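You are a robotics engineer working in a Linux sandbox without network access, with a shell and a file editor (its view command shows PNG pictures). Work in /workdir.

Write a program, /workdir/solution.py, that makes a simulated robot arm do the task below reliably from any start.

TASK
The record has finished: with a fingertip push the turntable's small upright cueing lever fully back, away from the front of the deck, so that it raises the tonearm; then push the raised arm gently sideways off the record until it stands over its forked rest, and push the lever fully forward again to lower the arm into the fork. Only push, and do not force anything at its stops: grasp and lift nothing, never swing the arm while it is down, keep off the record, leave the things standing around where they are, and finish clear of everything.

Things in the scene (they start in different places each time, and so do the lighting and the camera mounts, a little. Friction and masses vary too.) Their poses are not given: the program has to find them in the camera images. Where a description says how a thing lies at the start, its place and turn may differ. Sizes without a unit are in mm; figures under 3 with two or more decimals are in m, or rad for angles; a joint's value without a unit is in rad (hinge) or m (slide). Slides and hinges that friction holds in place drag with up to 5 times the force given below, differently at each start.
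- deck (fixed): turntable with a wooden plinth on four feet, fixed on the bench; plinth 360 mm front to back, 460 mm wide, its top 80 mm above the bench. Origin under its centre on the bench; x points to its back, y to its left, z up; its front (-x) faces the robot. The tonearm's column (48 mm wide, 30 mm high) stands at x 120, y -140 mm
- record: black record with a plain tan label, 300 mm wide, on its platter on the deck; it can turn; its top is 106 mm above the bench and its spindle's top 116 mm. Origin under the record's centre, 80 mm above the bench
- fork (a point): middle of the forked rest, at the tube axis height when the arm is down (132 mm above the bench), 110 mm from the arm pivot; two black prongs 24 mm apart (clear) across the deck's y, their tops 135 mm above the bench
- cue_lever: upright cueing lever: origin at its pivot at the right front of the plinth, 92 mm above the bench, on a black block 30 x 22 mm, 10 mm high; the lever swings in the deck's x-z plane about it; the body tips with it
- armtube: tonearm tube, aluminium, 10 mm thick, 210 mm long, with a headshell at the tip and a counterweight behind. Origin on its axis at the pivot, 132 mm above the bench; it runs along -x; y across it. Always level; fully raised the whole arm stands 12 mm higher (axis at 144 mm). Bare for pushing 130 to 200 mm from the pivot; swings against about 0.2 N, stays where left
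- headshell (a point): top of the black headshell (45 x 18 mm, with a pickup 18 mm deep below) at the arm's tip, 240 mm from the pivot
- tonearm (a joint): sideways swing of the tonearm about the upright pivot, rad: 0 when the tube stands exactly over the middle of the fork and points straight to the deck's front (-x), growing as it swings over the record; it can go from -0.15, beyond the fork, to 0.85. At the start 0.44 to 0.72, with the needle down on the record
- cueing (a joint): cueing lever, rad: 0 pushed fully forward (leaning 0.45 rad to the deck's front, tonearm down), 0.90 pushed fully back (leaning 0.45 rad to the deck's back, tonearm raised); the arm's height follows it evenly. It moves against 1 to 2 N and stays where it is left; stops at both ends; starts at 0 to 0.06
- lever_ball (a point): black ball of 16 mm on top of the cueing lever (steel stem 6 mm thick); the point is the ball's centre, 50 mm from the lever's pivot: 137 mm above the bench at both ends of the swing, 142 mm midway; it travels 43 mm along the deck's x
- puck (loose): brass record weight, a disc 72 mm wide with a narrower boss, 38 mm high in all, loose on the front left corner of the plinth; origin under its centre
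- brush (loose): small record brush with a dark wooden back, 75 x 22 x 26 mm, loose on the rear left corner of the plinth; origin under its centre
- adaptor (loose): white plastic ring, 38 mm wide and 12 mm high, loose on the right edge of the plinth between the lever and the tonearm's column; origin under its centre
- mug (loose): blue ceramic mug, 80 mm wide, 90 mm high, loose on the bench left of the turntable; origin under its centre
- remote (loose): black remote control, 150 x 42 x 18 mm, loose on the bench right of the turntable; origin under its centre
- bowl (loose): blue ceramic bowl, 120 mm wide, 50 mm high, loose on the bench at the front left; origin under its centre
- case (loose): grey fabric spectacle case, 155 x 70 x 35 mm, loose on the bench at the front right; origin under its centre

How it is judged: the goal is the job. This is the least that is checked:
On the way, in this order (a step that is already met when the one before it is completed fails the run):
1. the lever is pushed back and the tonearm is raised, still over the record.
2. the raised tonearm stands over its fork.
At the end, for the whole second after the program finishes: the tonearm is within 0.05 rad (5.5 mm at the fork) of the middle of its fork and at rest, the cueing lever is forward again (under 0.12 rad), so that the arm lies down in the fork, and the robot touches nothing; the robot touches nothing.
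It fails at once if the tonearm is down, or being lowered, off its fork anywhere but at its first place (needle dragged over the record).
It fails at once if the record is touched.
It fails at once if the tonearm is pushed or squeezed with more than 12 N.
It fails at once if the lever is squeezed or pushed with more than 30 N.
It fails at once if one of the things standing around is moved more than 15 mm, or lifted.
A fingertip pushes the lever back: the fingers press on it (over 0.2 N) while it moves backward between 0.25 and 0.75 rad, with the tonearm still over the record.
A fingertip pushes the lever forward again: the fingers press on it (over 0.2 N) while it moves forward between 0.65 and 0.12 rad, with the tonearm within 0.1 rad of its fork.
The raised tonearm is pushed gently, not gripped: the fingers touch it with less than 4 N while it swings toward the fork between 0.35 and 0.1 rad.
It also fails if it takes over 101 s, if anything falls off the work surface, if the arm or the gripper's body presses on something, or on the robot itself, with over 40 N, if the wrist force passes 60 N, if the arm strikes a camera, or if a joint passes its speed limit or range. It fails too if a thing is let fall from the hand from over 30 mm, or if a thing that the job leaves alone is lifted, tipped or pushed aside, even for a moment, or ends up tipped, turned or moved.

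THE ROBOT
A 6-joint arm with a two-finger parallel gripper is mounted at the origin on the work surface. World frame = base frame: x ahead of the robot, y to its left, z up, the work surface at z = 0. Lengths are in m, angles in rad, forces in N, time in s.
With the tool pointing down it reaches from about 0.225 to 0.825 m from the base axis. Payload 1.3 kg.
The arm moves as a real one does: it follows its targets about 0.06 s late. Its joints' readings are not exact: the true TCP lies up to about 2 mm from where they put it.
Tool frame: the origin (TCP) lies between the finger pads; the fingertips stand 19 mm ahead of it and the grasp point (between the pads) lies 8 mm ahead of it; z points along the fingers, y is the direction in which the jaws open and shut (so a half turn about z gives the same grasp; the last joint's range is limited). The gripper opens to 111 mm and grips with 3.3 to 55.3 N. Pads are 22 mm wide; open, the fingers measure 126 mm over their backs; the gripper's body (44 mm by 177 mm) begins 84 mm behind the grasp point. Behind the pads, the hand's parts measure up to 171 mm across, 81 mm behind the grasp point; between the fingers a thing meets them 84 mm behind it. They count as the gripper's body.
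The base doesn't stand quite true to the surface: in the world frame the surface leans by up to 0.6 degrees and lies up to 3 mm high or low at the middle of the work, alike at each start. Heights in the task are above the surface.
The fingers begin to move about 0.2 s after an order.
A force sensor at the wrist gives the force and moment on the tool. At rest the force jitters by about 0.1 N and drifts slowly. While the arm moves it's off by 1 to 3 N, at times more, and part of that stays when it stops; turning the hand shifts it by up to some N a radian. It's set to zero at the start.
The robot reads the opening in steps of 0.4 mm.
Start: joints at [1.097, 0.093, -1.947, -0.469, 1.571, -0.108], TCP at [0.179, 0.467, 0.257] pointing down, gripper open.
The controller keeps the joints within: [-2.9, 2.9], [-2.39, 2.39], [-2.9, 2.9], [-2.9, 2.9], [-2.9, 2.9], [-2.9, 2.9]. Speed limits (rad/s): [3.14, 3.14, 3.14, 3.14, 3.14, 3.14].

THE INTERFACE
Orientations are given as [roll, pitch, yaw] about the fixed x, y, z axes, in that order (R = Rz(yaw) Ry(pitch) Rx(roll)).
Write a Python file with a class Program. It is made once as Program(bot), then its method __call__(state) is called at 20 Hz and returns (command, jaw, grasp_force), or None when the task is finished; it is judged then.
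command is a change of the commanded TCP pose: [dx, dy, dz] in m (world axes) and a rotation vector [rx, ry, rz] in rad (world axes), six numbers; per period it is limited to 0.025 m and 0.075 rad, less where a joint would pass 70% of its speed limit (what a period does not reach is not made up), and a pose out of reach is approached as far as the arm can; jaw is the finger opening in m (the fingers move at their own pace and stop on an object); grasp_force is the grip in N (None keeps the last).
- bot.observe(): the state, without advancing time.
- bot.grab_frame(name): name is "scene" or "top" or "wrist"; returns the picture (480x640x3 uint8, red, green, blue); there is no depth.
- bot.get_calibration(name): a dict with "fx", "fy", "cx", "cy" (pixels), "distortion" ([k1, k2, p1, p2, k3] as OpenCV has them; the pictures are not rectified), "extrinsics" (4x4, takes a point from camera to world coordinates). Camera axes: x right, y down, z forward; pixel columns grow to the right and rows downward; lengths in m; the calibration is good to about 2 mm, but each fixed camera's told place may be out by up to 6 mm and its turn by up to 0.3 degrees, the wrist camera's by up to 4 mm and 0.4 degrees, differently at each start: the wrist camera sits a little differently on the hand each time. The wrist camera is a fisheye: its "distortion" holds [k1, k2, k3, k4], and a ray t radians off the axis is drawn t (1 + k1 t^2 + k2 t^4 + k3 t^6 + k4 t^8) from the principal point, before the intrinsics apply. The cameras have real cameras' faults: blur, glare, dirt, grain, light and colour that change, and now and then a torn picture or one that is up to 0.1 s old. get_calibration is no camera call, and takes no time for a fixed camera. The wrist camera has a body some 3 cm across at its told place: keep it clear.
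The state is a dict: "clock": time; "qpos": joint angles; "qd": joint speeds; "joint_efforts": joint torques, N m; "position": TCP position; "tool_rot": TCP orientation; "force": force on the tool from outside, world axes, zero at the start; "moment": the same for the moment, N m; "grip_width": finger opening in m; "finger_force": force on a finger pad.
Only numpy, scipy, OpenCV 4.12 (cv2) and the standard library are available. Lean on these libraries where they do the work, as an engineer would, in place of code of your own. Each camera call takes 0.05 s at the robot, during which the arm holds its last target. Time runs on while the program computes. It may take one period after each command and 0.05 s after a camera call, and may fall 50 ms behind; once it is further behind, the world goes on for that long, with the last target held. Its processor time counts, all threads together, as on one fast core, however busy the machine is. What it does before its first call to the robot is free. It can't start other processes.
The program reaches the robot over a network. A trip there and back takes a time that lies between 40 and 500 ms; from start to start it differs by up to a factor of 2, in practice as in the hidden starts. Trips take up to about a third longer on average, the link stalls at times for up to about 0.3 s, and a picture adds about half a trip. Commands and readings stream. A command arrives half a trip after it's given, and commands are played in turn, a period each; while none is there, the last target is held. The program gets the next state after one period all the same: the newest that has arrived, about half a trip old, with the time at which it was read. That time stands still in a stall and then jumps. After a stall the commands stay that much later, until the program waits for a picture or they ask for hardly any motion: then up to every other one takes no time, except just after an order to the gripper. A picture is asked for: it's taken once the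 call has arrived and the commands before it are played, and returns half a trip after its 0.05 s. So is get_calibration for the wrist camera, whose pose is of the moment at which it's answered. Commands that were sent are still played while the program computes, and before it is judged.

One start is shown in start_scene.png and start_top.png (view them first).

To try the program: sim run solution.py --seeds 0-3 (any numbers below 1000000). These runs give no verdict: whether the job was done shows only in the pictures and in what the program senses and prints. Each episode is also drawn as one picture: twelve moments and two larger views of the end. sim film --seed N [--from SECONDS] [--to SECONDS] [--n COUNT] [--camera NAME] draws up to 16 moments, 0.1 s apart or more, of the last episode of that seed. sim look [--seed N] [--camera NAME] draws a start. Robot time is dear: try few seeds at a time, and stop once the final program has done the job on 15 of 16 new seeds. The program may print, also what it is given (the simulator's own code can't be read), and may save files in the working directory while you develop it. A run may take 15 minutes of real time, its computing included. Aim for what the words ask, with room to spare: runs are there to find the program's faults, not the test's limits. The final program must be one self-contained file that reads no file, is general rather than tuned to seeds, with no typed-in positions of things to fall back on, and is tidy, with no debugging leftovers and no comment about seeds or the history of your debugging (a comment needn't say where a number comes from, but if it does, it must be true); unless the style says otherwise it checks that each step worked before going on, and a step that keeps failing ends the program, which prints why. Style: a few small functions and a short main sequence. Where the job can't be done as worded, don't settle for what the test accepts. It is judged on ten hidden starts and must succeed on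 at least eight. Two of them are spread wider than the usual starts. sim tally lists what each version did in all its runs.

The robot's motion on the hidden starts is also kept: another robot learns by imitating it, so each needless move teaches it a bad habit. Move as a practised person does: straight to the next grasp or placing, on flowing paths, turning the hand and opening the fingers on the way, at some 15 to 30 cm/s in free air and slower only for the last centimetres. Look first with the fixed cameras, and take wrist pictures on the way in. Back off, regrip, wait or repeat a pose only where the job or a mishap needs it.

View /workdir/start_scene.png

View /workdir/start_top.png

```bash
cd /workdir; ls -la; sim --help; sim run --help; sim look --help; sim film --help; nproc; python3 -V
```

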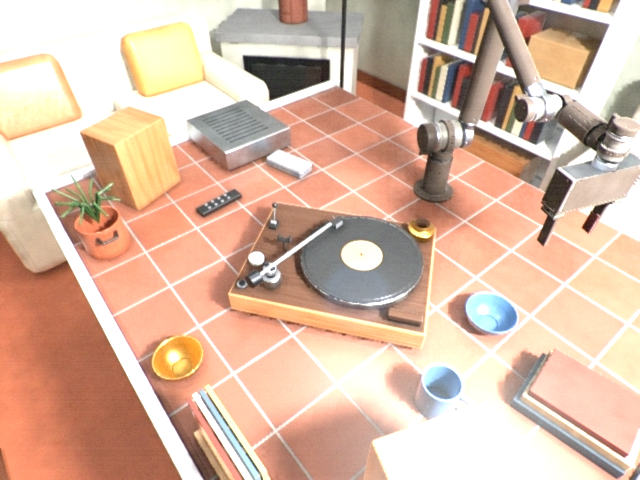

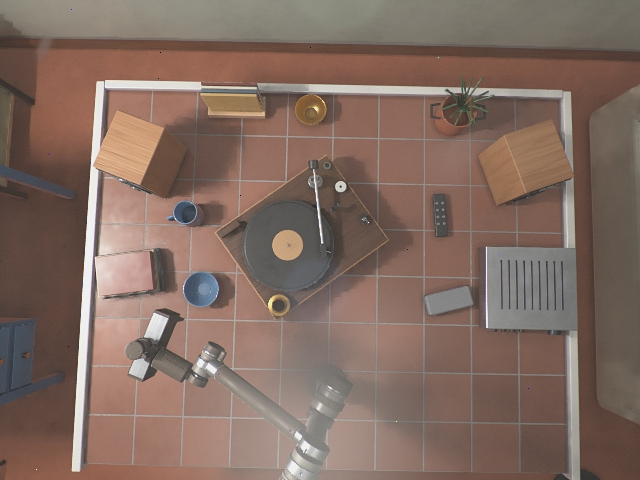

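```text
total 808
drwxr-xr-x  3 agent agent   4096 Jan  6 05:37 .
drwxr-xr-x 23 root  root    4096 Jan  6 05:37 ..
drwxr-xr-x  2 agent agent   4096 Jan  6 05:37 pics
-rw-r--r--  1 agent agent 421675 Jan  1  1970 start_scene.png
-rw-r--r--  1 agent agent 389312 Jan  1  1970 start_top.png
usage: sim [-h] {run,look,film,tally} ...

positional arguments:
  {run,look,film,tally}

options:
  -h, --help            show this help message and exit
usage: sim run [-h] [--seeds SEEDS] [--film] program

positional arguments:
  program

options:
  -h, --help     show this help message and exit
  --seeds SEEDS
  --film
usage: sim look [-h] [--seed SEED] [--camera CAMERA]

options:
  -h, --help       show this help message and exit
  --seed SEED
  --camera CAMERA
usage: sim film [-h] [--seed SEED] [--from START] [--to STOP] [--n N]
                [--camera CAMERA]

options:
  -h, --help       show this help message and exit
  --seed SEED
  --from START
  --to STOP
  --n N
  --camera CAMERA
4
Python 3.13.15
```

```bash
cd /workdir; for s in 1 2 3; do sim look --seed $s; done; sim look --seed 1 --camera wrist; ls -la pics; sim tally
```

```text
picture: /workdir/pics/look_1.png
picture: /workdir/pics/look_2.png
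picture: /workdir/pics/look_3.png
picture: /workdir/pics/look_4.png
total 1756
drwxr-xr-x 2 agent agent   4096 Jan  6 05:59 .
drwxr-xr-x 3 agent agent   4096 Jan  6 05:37 ..
-rw-r--r-- 1 agent agent 443518 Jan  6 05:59 look_1.png
-rw-r--r-- 1 agent agent 450408 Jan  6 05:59 look_2.png
-rw-r--r-- 1 agent agent 443543 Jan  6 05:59 look_3.png
-rw-r--r-- 1 agent agent 444163 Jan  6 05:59 look_4.png
no runs yet
```

View /workdir/pics/look_1.png

View /workdir/pics/look_2.png

View /workdir/pics/look_4.png

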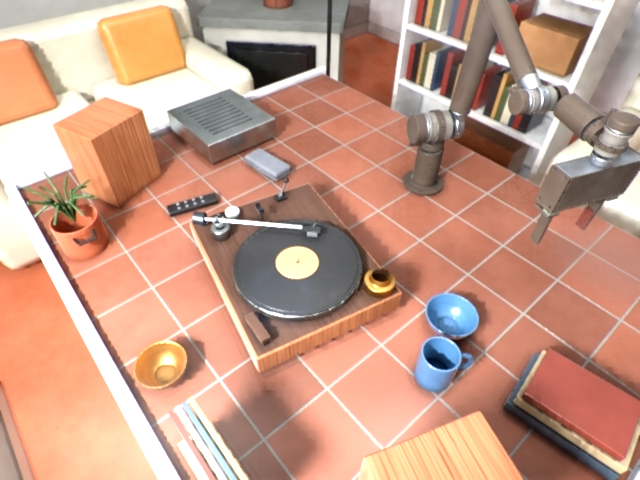

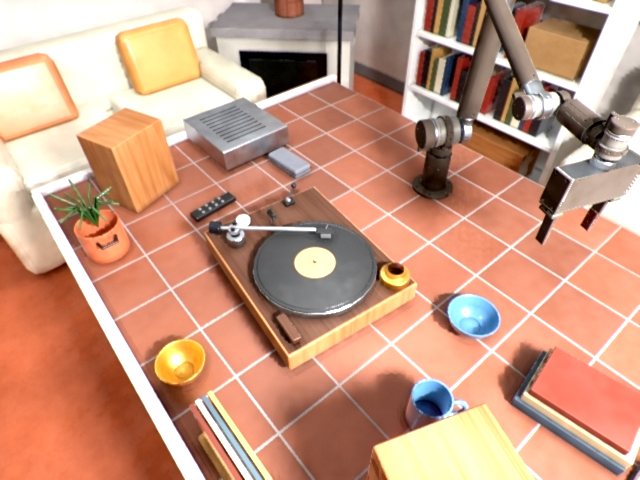

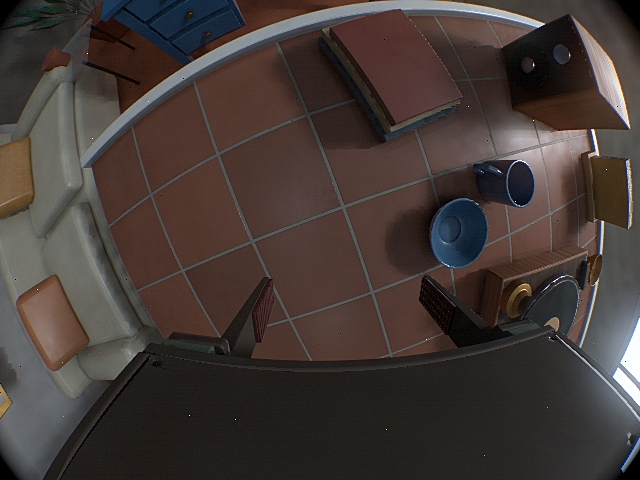

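```bash
cd /workdir; mkdir -p data; cat > probe0.py <<'E'
import pickle, os, numpy as np
class Program:
    def __init__(s, bot): s.bot=bot
    def __call__(s, st):
        b=s.bot; d={'state':st}
        for n in ('top','scene','wrist'):
            d[n]=b.grab_frame(n); d[n+'_cal']=b.get_calibration(n)
        d['top2']=b.grab_frame('top'); d['scene2']=b.grab_frame('scene')
        tag='%.5f'%d['top_cal']['extrinsics'][0][3]
        pickle.dump(d,open('data/s_%s.pkl'%tag,'wb'))
        print(tag)
        return None
E
sim run probe0.py --seeds 0-7; ls data
```

```text
seed 0: ran (3.03 s)
  peaks (forces smoothed over 0.04 s; joint_speed as a share of its limit): {'wrist_N': 1.88, 'joint_speed': 0.02}
  printed:
    0.33519
seed 1: ran (3.66 s)
  peaks (forces smoothed over 0.04 s; joint_speed as a share of its limit): {'wrist_N': 1.88, 'joint_speed': 0.02}
  printed:
    0.31675
seed 2: ran (2.83 s)
  peaks (forces smoothed over 0.04 s; joint_speed as a share of its limit): {'wrist_N': 1.88, 'joint_speed': 0.02}
  printed:
    0.32800
seed 3: ran (3.63 s)
  peaks (forces smoothed over 0.04 s; joint_speed as a share of its limit): {'wrist_N': 1.88, 'joint_speed': 0.02}
  printed:
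    0.34209
seed 4: ran (3.34 s)
  peaks (forces smoothed over 0.04 s; joint_speed as a share of its limit): {'wrist_N': 1.88, 'joint_speed': 0.02}
  printed:
    0.31930
seed 5: ran (3.46 s)
  peaks (forces smoothed over 0.04 s; joint_speed as a share of its limit): {'wrist_N': 1.88, 'joint_speed': 0.02}
  printed:
    0.32854
seed 6: ran (3.44 s)
  peaks (forces smoothed over 0.04 s; joint_speed as a share of its limit): {'wrist_N': 1.88, 'joint_speed': 0.02}
  printed:
    0.35541
seed 7: ran (3.47 s)
  peaks (forces smoothed over 0.04 s; joint_speed as a share of its limit): {'wrist_N': 1.88, 'joint_speed': 0.02}
  printed:
    0.31588
8 run
s_0.31588.pkl
s_0.31675.pkl
s_0.31930.pkl
s_0.32800.pkl
s_0.32854.pkl
s_0.33519.pkl
s_0.34209.pkl
s_0.35541.pkl
```

```bash
cd /workdir; i=0; for t in 0.33519 0.31675 0.32800 0.34209 0.31930 0.32854 0.35541 0.31588; do [ -f data/s_$t.pkl ] && mv data/s_$t.pkl data/start$i.pkl; i=$((i+1)); done
cat > v0.py <<'E'
import pickle,numpy as np,cv2
np.set_printoptions(precision=4,suppress=True)
from scipy.spatial.transform import Rotation as Ro
def proj(c,P):
    E=np.linalg.inv(np.array(c['extrinsics'])); K=np.array([[c['fx'],0,c['cx']],[0,c['fy'],c['cy']],[0,0,1]])
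    return cv2.projectPoints(P.reshape(-1,3),cv2.Rodrigues(E[:3,:3])[0],E[:3,3],K,np.array(c['distortion']))[0].reshape(P.shape[:-1]+(2,))
T=[];S=[]
for i in range(8):
    d=pickle.load(open(f'data/start{i}.pkl','rb'))
    if i<2:
        print(d['state'])
        for n in('top','scene','wrist'):print(d[n+'_cal'])
    st=d['state'];H=np.eye(4);H[:3,:3]=Ro.from_euler('xyz',st['tool_rot']).as_matrix();H[:3,3]=st['position']
    if i<3:print(np.linalg.inv(H)@np.array(d['wrist_cal']['extrinsics']))
    x,y=np.meshgrid(np.linspace(.95,.2,500),np.linspace(.375,-.375,500),indexing='ij')
    P=np.dstack([x,y,x*0+.08])
    for n,L in(('top',T),('scene',S)):
        L.append(cv2.remap(d[n],proj(d[n+'_cal'],P).astype('f4'),None,cv2.INTER_CUBIC)[...,::-1])
for n,L in(('top',T),('scene',S)):cv2.imwrite(f'pics/r_{n}.png',np.vstack([np.hstack(L[:4]),np.hstack(L[4:])]))
E
python3 v0.py
```

View /workdir/pics/r_top.png

View /workdir/pics/r_scene.png

```text
{'clock': 0.0, 'qpos': array([ 1.0949,  0.1039, -1.9538, -0.4596,  1.5698, -0.1076]), 'qd': array([ 0.0016, -0.0396,  0.0493, -0.0623, -0.0085, -0.0008]), 'joint_efforts': array([  0.0672, -10.4952,   8.0845,  -1.8558,  -0.0058,   0.0133]), 'position': array([0.1784, 0.4629, 0.2475]), 'tool_rot': array([-3.1397,  0.0273,  1.2026]), 'force': array([0., 0., 0.]), 'moment': array([-0.0001, -0.0012,  0.0007]), 'finger_force': 0.0, 'grip_width': 0.111168}
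{'fx': 461.06, 'fy': 460.9133333333333, 'cx': 322.09999999999997, 'cy': 239.18666666666664, 'distortion': array([ 0.0076, -0.0499, -0.0001, -0.0005,  0.0331]), 'extrinsics': array([[-0.0073, -0.9933,  0.1154,  0.3352],
       [-0.9999,  0.0065, -0.0076,  0.0405],
       [ 0.0068, -0.1154, -0.9933,  1.5999],
       [ 0.    ,  0.    ,  0.    ,  1.    ]])}
{'fx': 434.11, 'fy': 433.57, 'cx': 315.58, 'cy': 241.48, 'distortion': array([-0.0552,  0.0623, -0.0002,  0.0015, -0.0211]), 'extrinsics': array([[-0.7819,  0.4463, -0.4352,  0.977 ],
       [ 0.6234,  0.5629, -0.5428,  0.6478],
       [ 0.0027, -0.6957, -0.7184,  0.8943],
       [ 0.    ,  0.    ,  0.    ,  1.    ]])}
{'fx': 246.68800000000002, 'fy': 246.68000000000004, 'cx': 319.104, 'cy': 249.38000000000002, 'distortion': array([-0.0226,  0.0027, -0.0017, -0.    ]), 'extrinsics': array([[ 0.9329, -0.3446, -0.1047,  0.184 ],
       [-0.3602, -0.8936, -0.2679,  0.5452],
       [-0.0012,  0.2876, -0.9577,  0.3916],
       [ 0.    ,  0.    ,  0.    ,  1.    ]])}
[[-0.0002 -0.9652 -0.2614  0.0748]
 [ 1.     -0.0004  0.0006 -0.0247]
 [-0.0007 -0.2614  0.9652 -0.1462]
 [ 0.      0.      0.      1.    ]]
{'clock': 0.0, 'qpos': array([ 1.0949,  0.1039, -1.9538, -0.4596,  1.5698, -0.1076]), 'qd': array([ 0.0006, -0.0389,  0.0495, -0.0618, -0.0058,  0.0005]), 'joint_efforts': array([  0.0744, -10.5388,   8.1009,  -1.8509,   0.031 ,   0.031 ]), 'position': array([0.1784, 0.4629, 0.2475]), 'tool_rot': array([-3.1397,  0.0273,  1.2026]), 'force': array([0., 0., 0.]), 'moment': array([0.0133, 0.0089, 0.005 ]), 'finger_force': 0.0, 'grip_width': 0.111168}
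{'fx': 461.06, 'fy': 460.9133333333333, 'cx': 322.09999999999997, 'cy': 239.18666666666664, 'distortion': array([ 0.0076, -0.0499, -0.0001, -0.0005,  0.0331]), 'extrinsics': array([[-0.0204, -0.9924,  0.1212,  0.3168],
       [-0.9998,  0.0199, -0.0051,  0.0508],
       [ 0.0027, -0.1213, -0.9926,  1.6215],
       [ 0.    ,  0.    ,  0.    ,  1.    ]])}
{'fx': 434.11, 'fy': 433.57, 'cx': 315.58, 'cy': 241.48, 'distortion': array([-0.0552,  0.0623, -0.0002,  0.0015, -0.0211]), 'extrinsics': array([[-0.7645,  0.4603, -0.4513,  0.9803],
       [ 0.6446,  0.5457, -0.5355,  0.624 ],
       [-0.0002, -0.7003, -0.7139,  0.8576],
       [ 0.    ,  0.    ,  0.    ,  1.    ]])}
{'fx': 246.68800000000002, 'fy': 246.68000000000004, 'cx': 319.104, 'cy': 249.38000000000002, 'distortion': array([-0.0226,  0.0027, -0.0017, -0.    ]), 'extrinsics': array([[ 0.9328, -0.3444, -0.1059,  0.184 ],
       [-0.3603, -0.8928, -0.2702,  0.545 ],
       [-0.0014,  0.2902, -0.957 ,  0.3905],
       [ 0.    ,  0.    ,  0.    ,  1.    ]])}
[[-0.0003 -0.9645 -0.264   0.0747]
 [ 1.     -0.0004  0.0003 -0.0246]
 [-0.0004 -0.264   0.9645 -0.1451]
 [ 0.      0.      0.      1.    ]]
[[-0.0002 -0.9651 -0.2617  0.0748]
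 [ 1.     -0.0003  0.0005 -0.0247]
 [-0.0006 -0.2617  0.9651 -0.1461]
 [ 0.      0.      0.      1.    ]]
```

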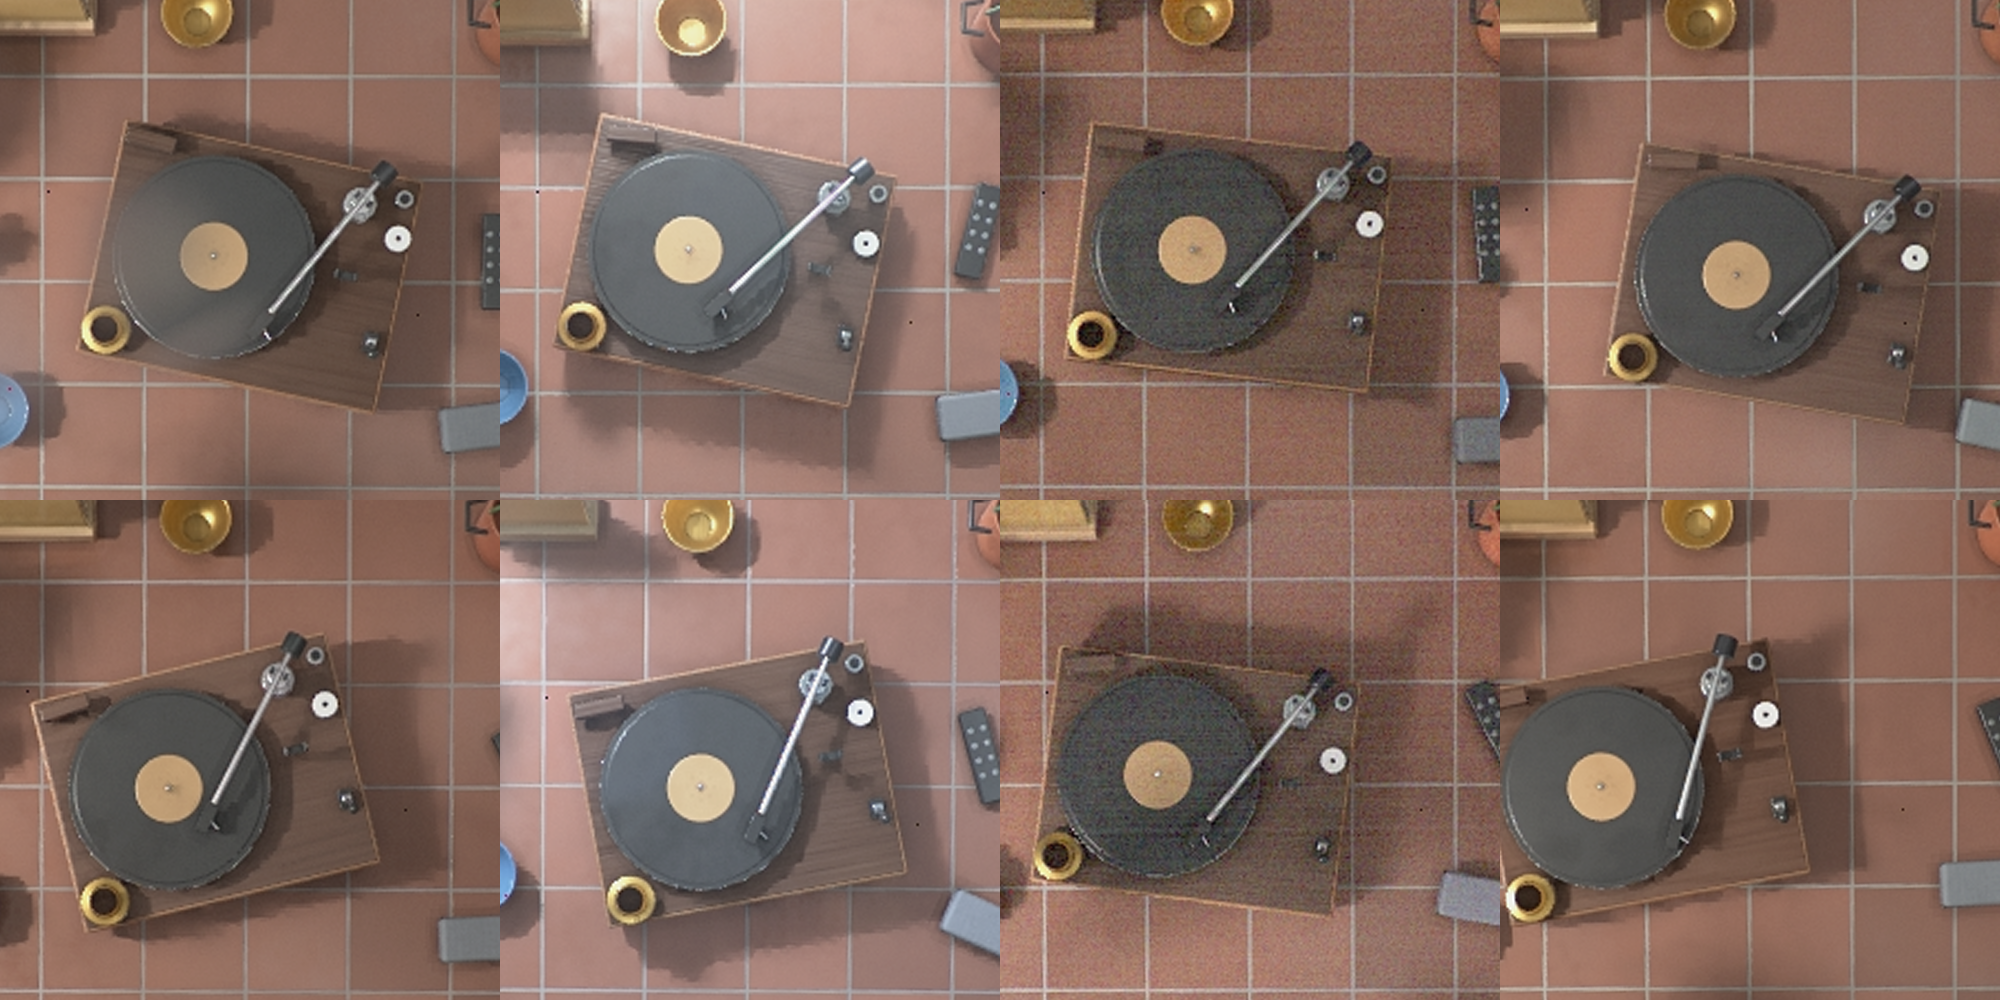

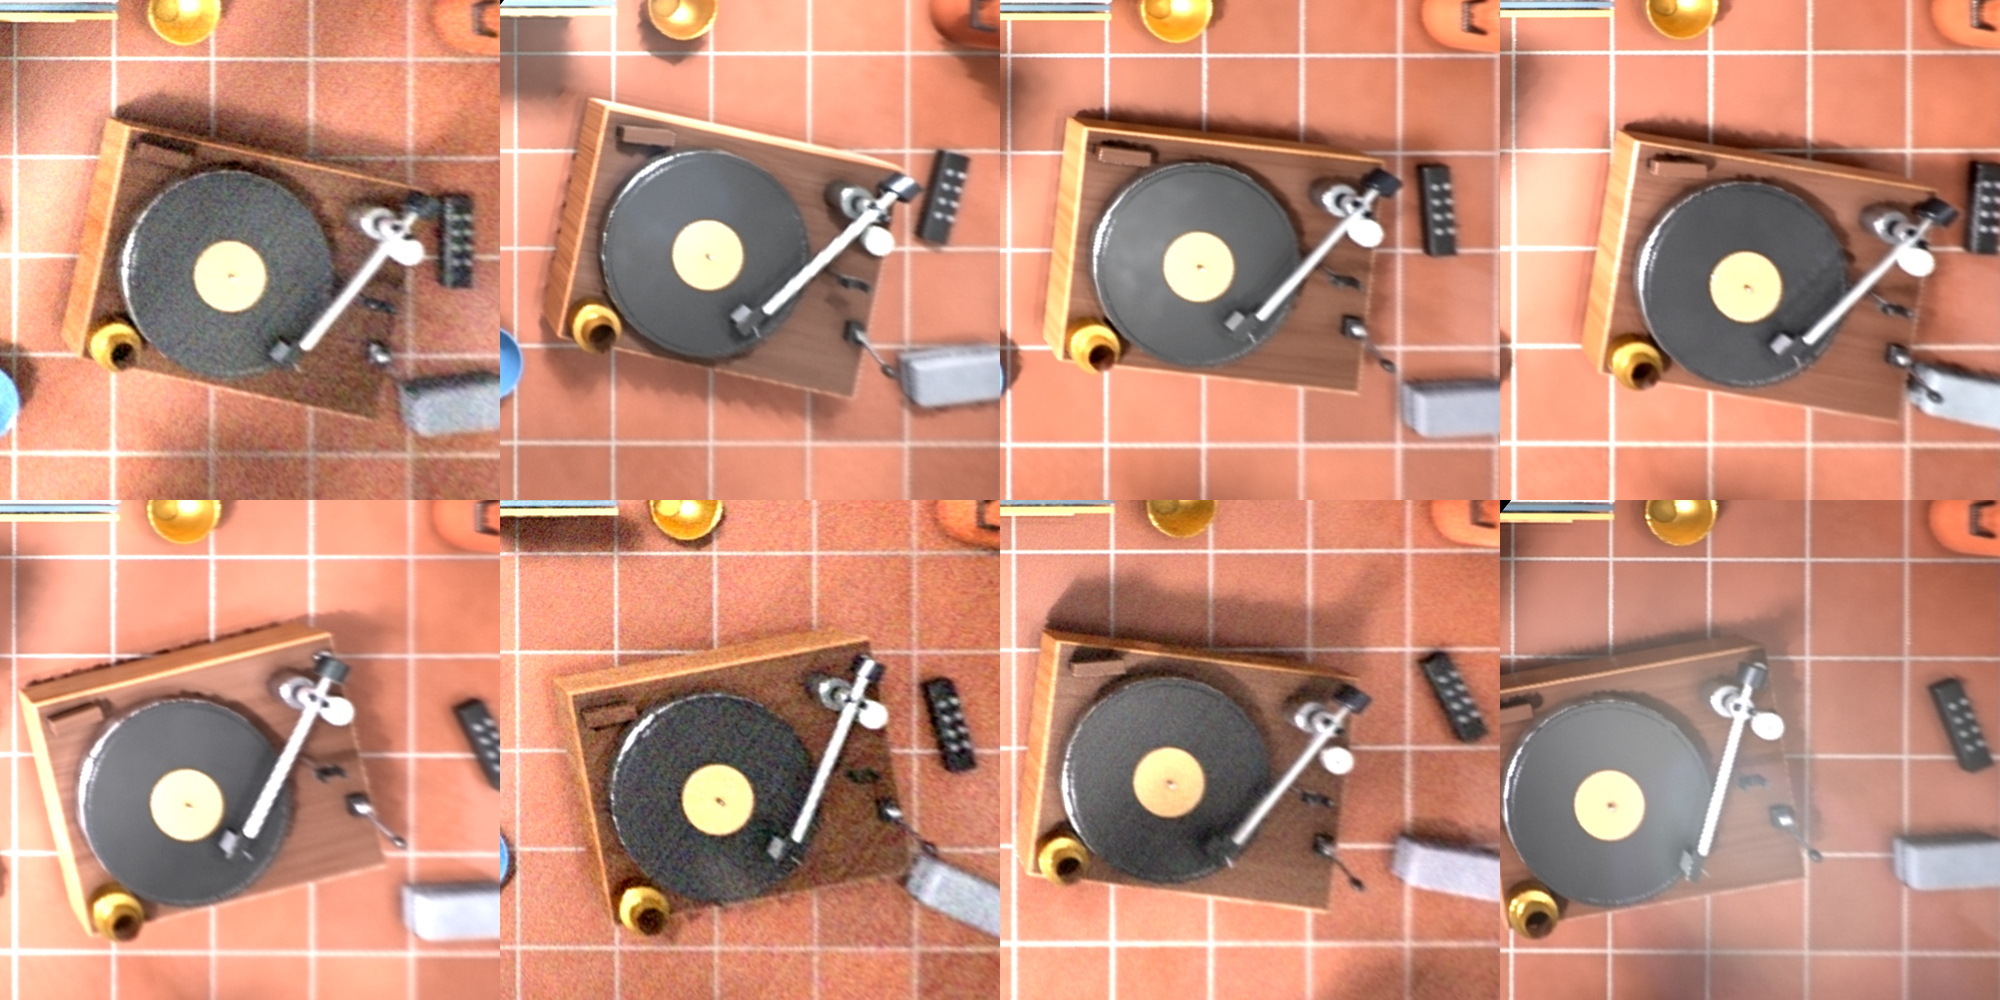

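```bash
cd /workdir; cat > lib.py <<'E'
import numpy as np, cv2
from scipy.spatial.transform import Rotation
from scipy.optimize import minimize, least_squares
from scipy.ndimage import map_coordinates
class View:
    def __init__(s,img,c):
        s.img=img.astype('f4'); s.pose=np.array(c['extrinsics']); s.K=np.array([[c['fx'],0,c['cx']],[0,c['fy'],c['cy']],[0,0,1]]); s.D=np.array(c['distortion'])
    def project(s,P):
        P=np.asarray(P,float); q=((P-s.pose[:3,3])@s.pose[:3,:3]).reshape(-1,1,3); z=np.zeros(3)
        f=cv2.fisheye.projectPoints if len(s.D)==4 else cv2.projectPoints
        return f(q,z,z,s.K,s.D)[0].reshape(P.shape[:-1]+(2,))
    def sample(s,P):
        uv=s.project(P); return np.stack([map_coordinates(s.img[...,k],[uv[...,1],uv[...,0]],order=1,mode='nearest') for k in range(3)],-1)
def place(d,P):
    c,s=np.cos(d[2]),np.sin(d[2]); return np.asarray(P)@np.array([[c,s,0],[-s,c,0],[0,0,1]])+[d[0],d[1],0]
def coarse(v):
    st=.005
    x,y=np.meshgrid(np.arange(.1,1.0,st),np.arange(-.55,.55,st),indexing='ij')
    im=v.sample(np.dstack([x,y,x*0+.106])); warm=(im[...,0]-im[...,2])
    r=np.hypot(*np.mgrid[-28:29,-28:29])*st
    t=(r<.05).astype('f4')
    sc=cv2.matchTemplate(warm,t,cv2.TM_CCOEFF_NORMED,mask=(r<.14).astype('f4'))
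    i,j=np.unravel_index(np.nanargmax(sc),sc.shape); c=np.array([x[i+28,j+28],y[i+28,j+28]])
    u=np.linspace(-1,1,50)
    def outline(g):
        a,b=.18+g,.23+g
        return np.array([p for t in u for p in([a,b*t,.08],[-a,b*t,.08],[a*t,b,.08],[a*t,-b,.08])])
    O=np.array([outline(-.007),outline(-.001),outline(.005)])
    def score(d):
        s=v.sample(place(d,O))[...,0]; return np.clip(2*s[1]-s[0]-s[2],-40,60).mean()
    cand=[np.r_[c-place([0,0,a],[0,.055,0])[:2],a] for a in np.arange(-1.3,1.3,.015)]
    ss=[score(d) for d in cand]; d=cand[int(np.argmax(ss))]
    res=minimize(lambda d:-score(d),d,method='Nelder-Mead',options=dict(initial_simplex=d+np.vstack([np.zeros(3),np.diag([.003,.003,.01])]),xatol=2e-4,fatol=.1))
    return res.x,c,sc[i,j],-res.fun
E
cat > v1.py <<'E'
from lib import *; import pickle
np.set_printoptions(precision=4,suppress=True)
L=[]
for i in range(8):
    d=pickle.load(open(f'data/start{i}.pkl','rb')); v=View(d['top'],d['top_cal'])
    D,c,a,b=coarse(v); print(D,a,b,place([0,0,-D[2]],np.r_[c-D[:2],0]))
    x,y=np.meshgrid(.25-np.arange(1000)*.0005,.25-np.arange(1000)*.0005,indexing='ij')
    L.append(v.sample(place(D,np.dstack([x,y,x*0+.092]))))
cv2.imwrite('pics/avg.png',np.mean(L,0)[...,::-1]*1.2)
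E
python3 v1.py
```

View /workdir/pics/avg.png

```text
[ 0.5499  0.0002 -0.2085] 0.9381318 34.78508377075195 [-0.0015  0.0557  0.    ]
[ 0.5589  0.0382 -0.2084] 0.9696107 32.7169075012207 [0.0002 0.053  0.    ]
[ 0.5652  0.0315 -0.1097] 0.9624717 41.548362731933594 [-0.0011  0.0537  0.    ]
[ 0.5249 -0.0338 -0.1635] 0.9724215 26.894145965576172 [0.0013 0.0547 0.    ]
[0.5274 0.0668 0.236 ] 0.9747628 24.0970516204834 [0.0004 0.0547 0.    ]
[0.5246 0.02   0.1781] 0.96271664 32.136722564697266 [0.0003 0.0558 0.    ]
[ 0.5272  0.0815 -0.1237] 0.9549831 35.847835540771484 [0.0011 0.0541 0.    ]
[0.5273 0.1651 0.184 ] 0.9730224 25.546123504638672 [-0.002   0.0562  0.    ]
[ WARN:0@3.946] global loadsave.cpp:1063 imwrite_ Unsupported depth image for selected encoder is fallbacked to CV_8U.
```

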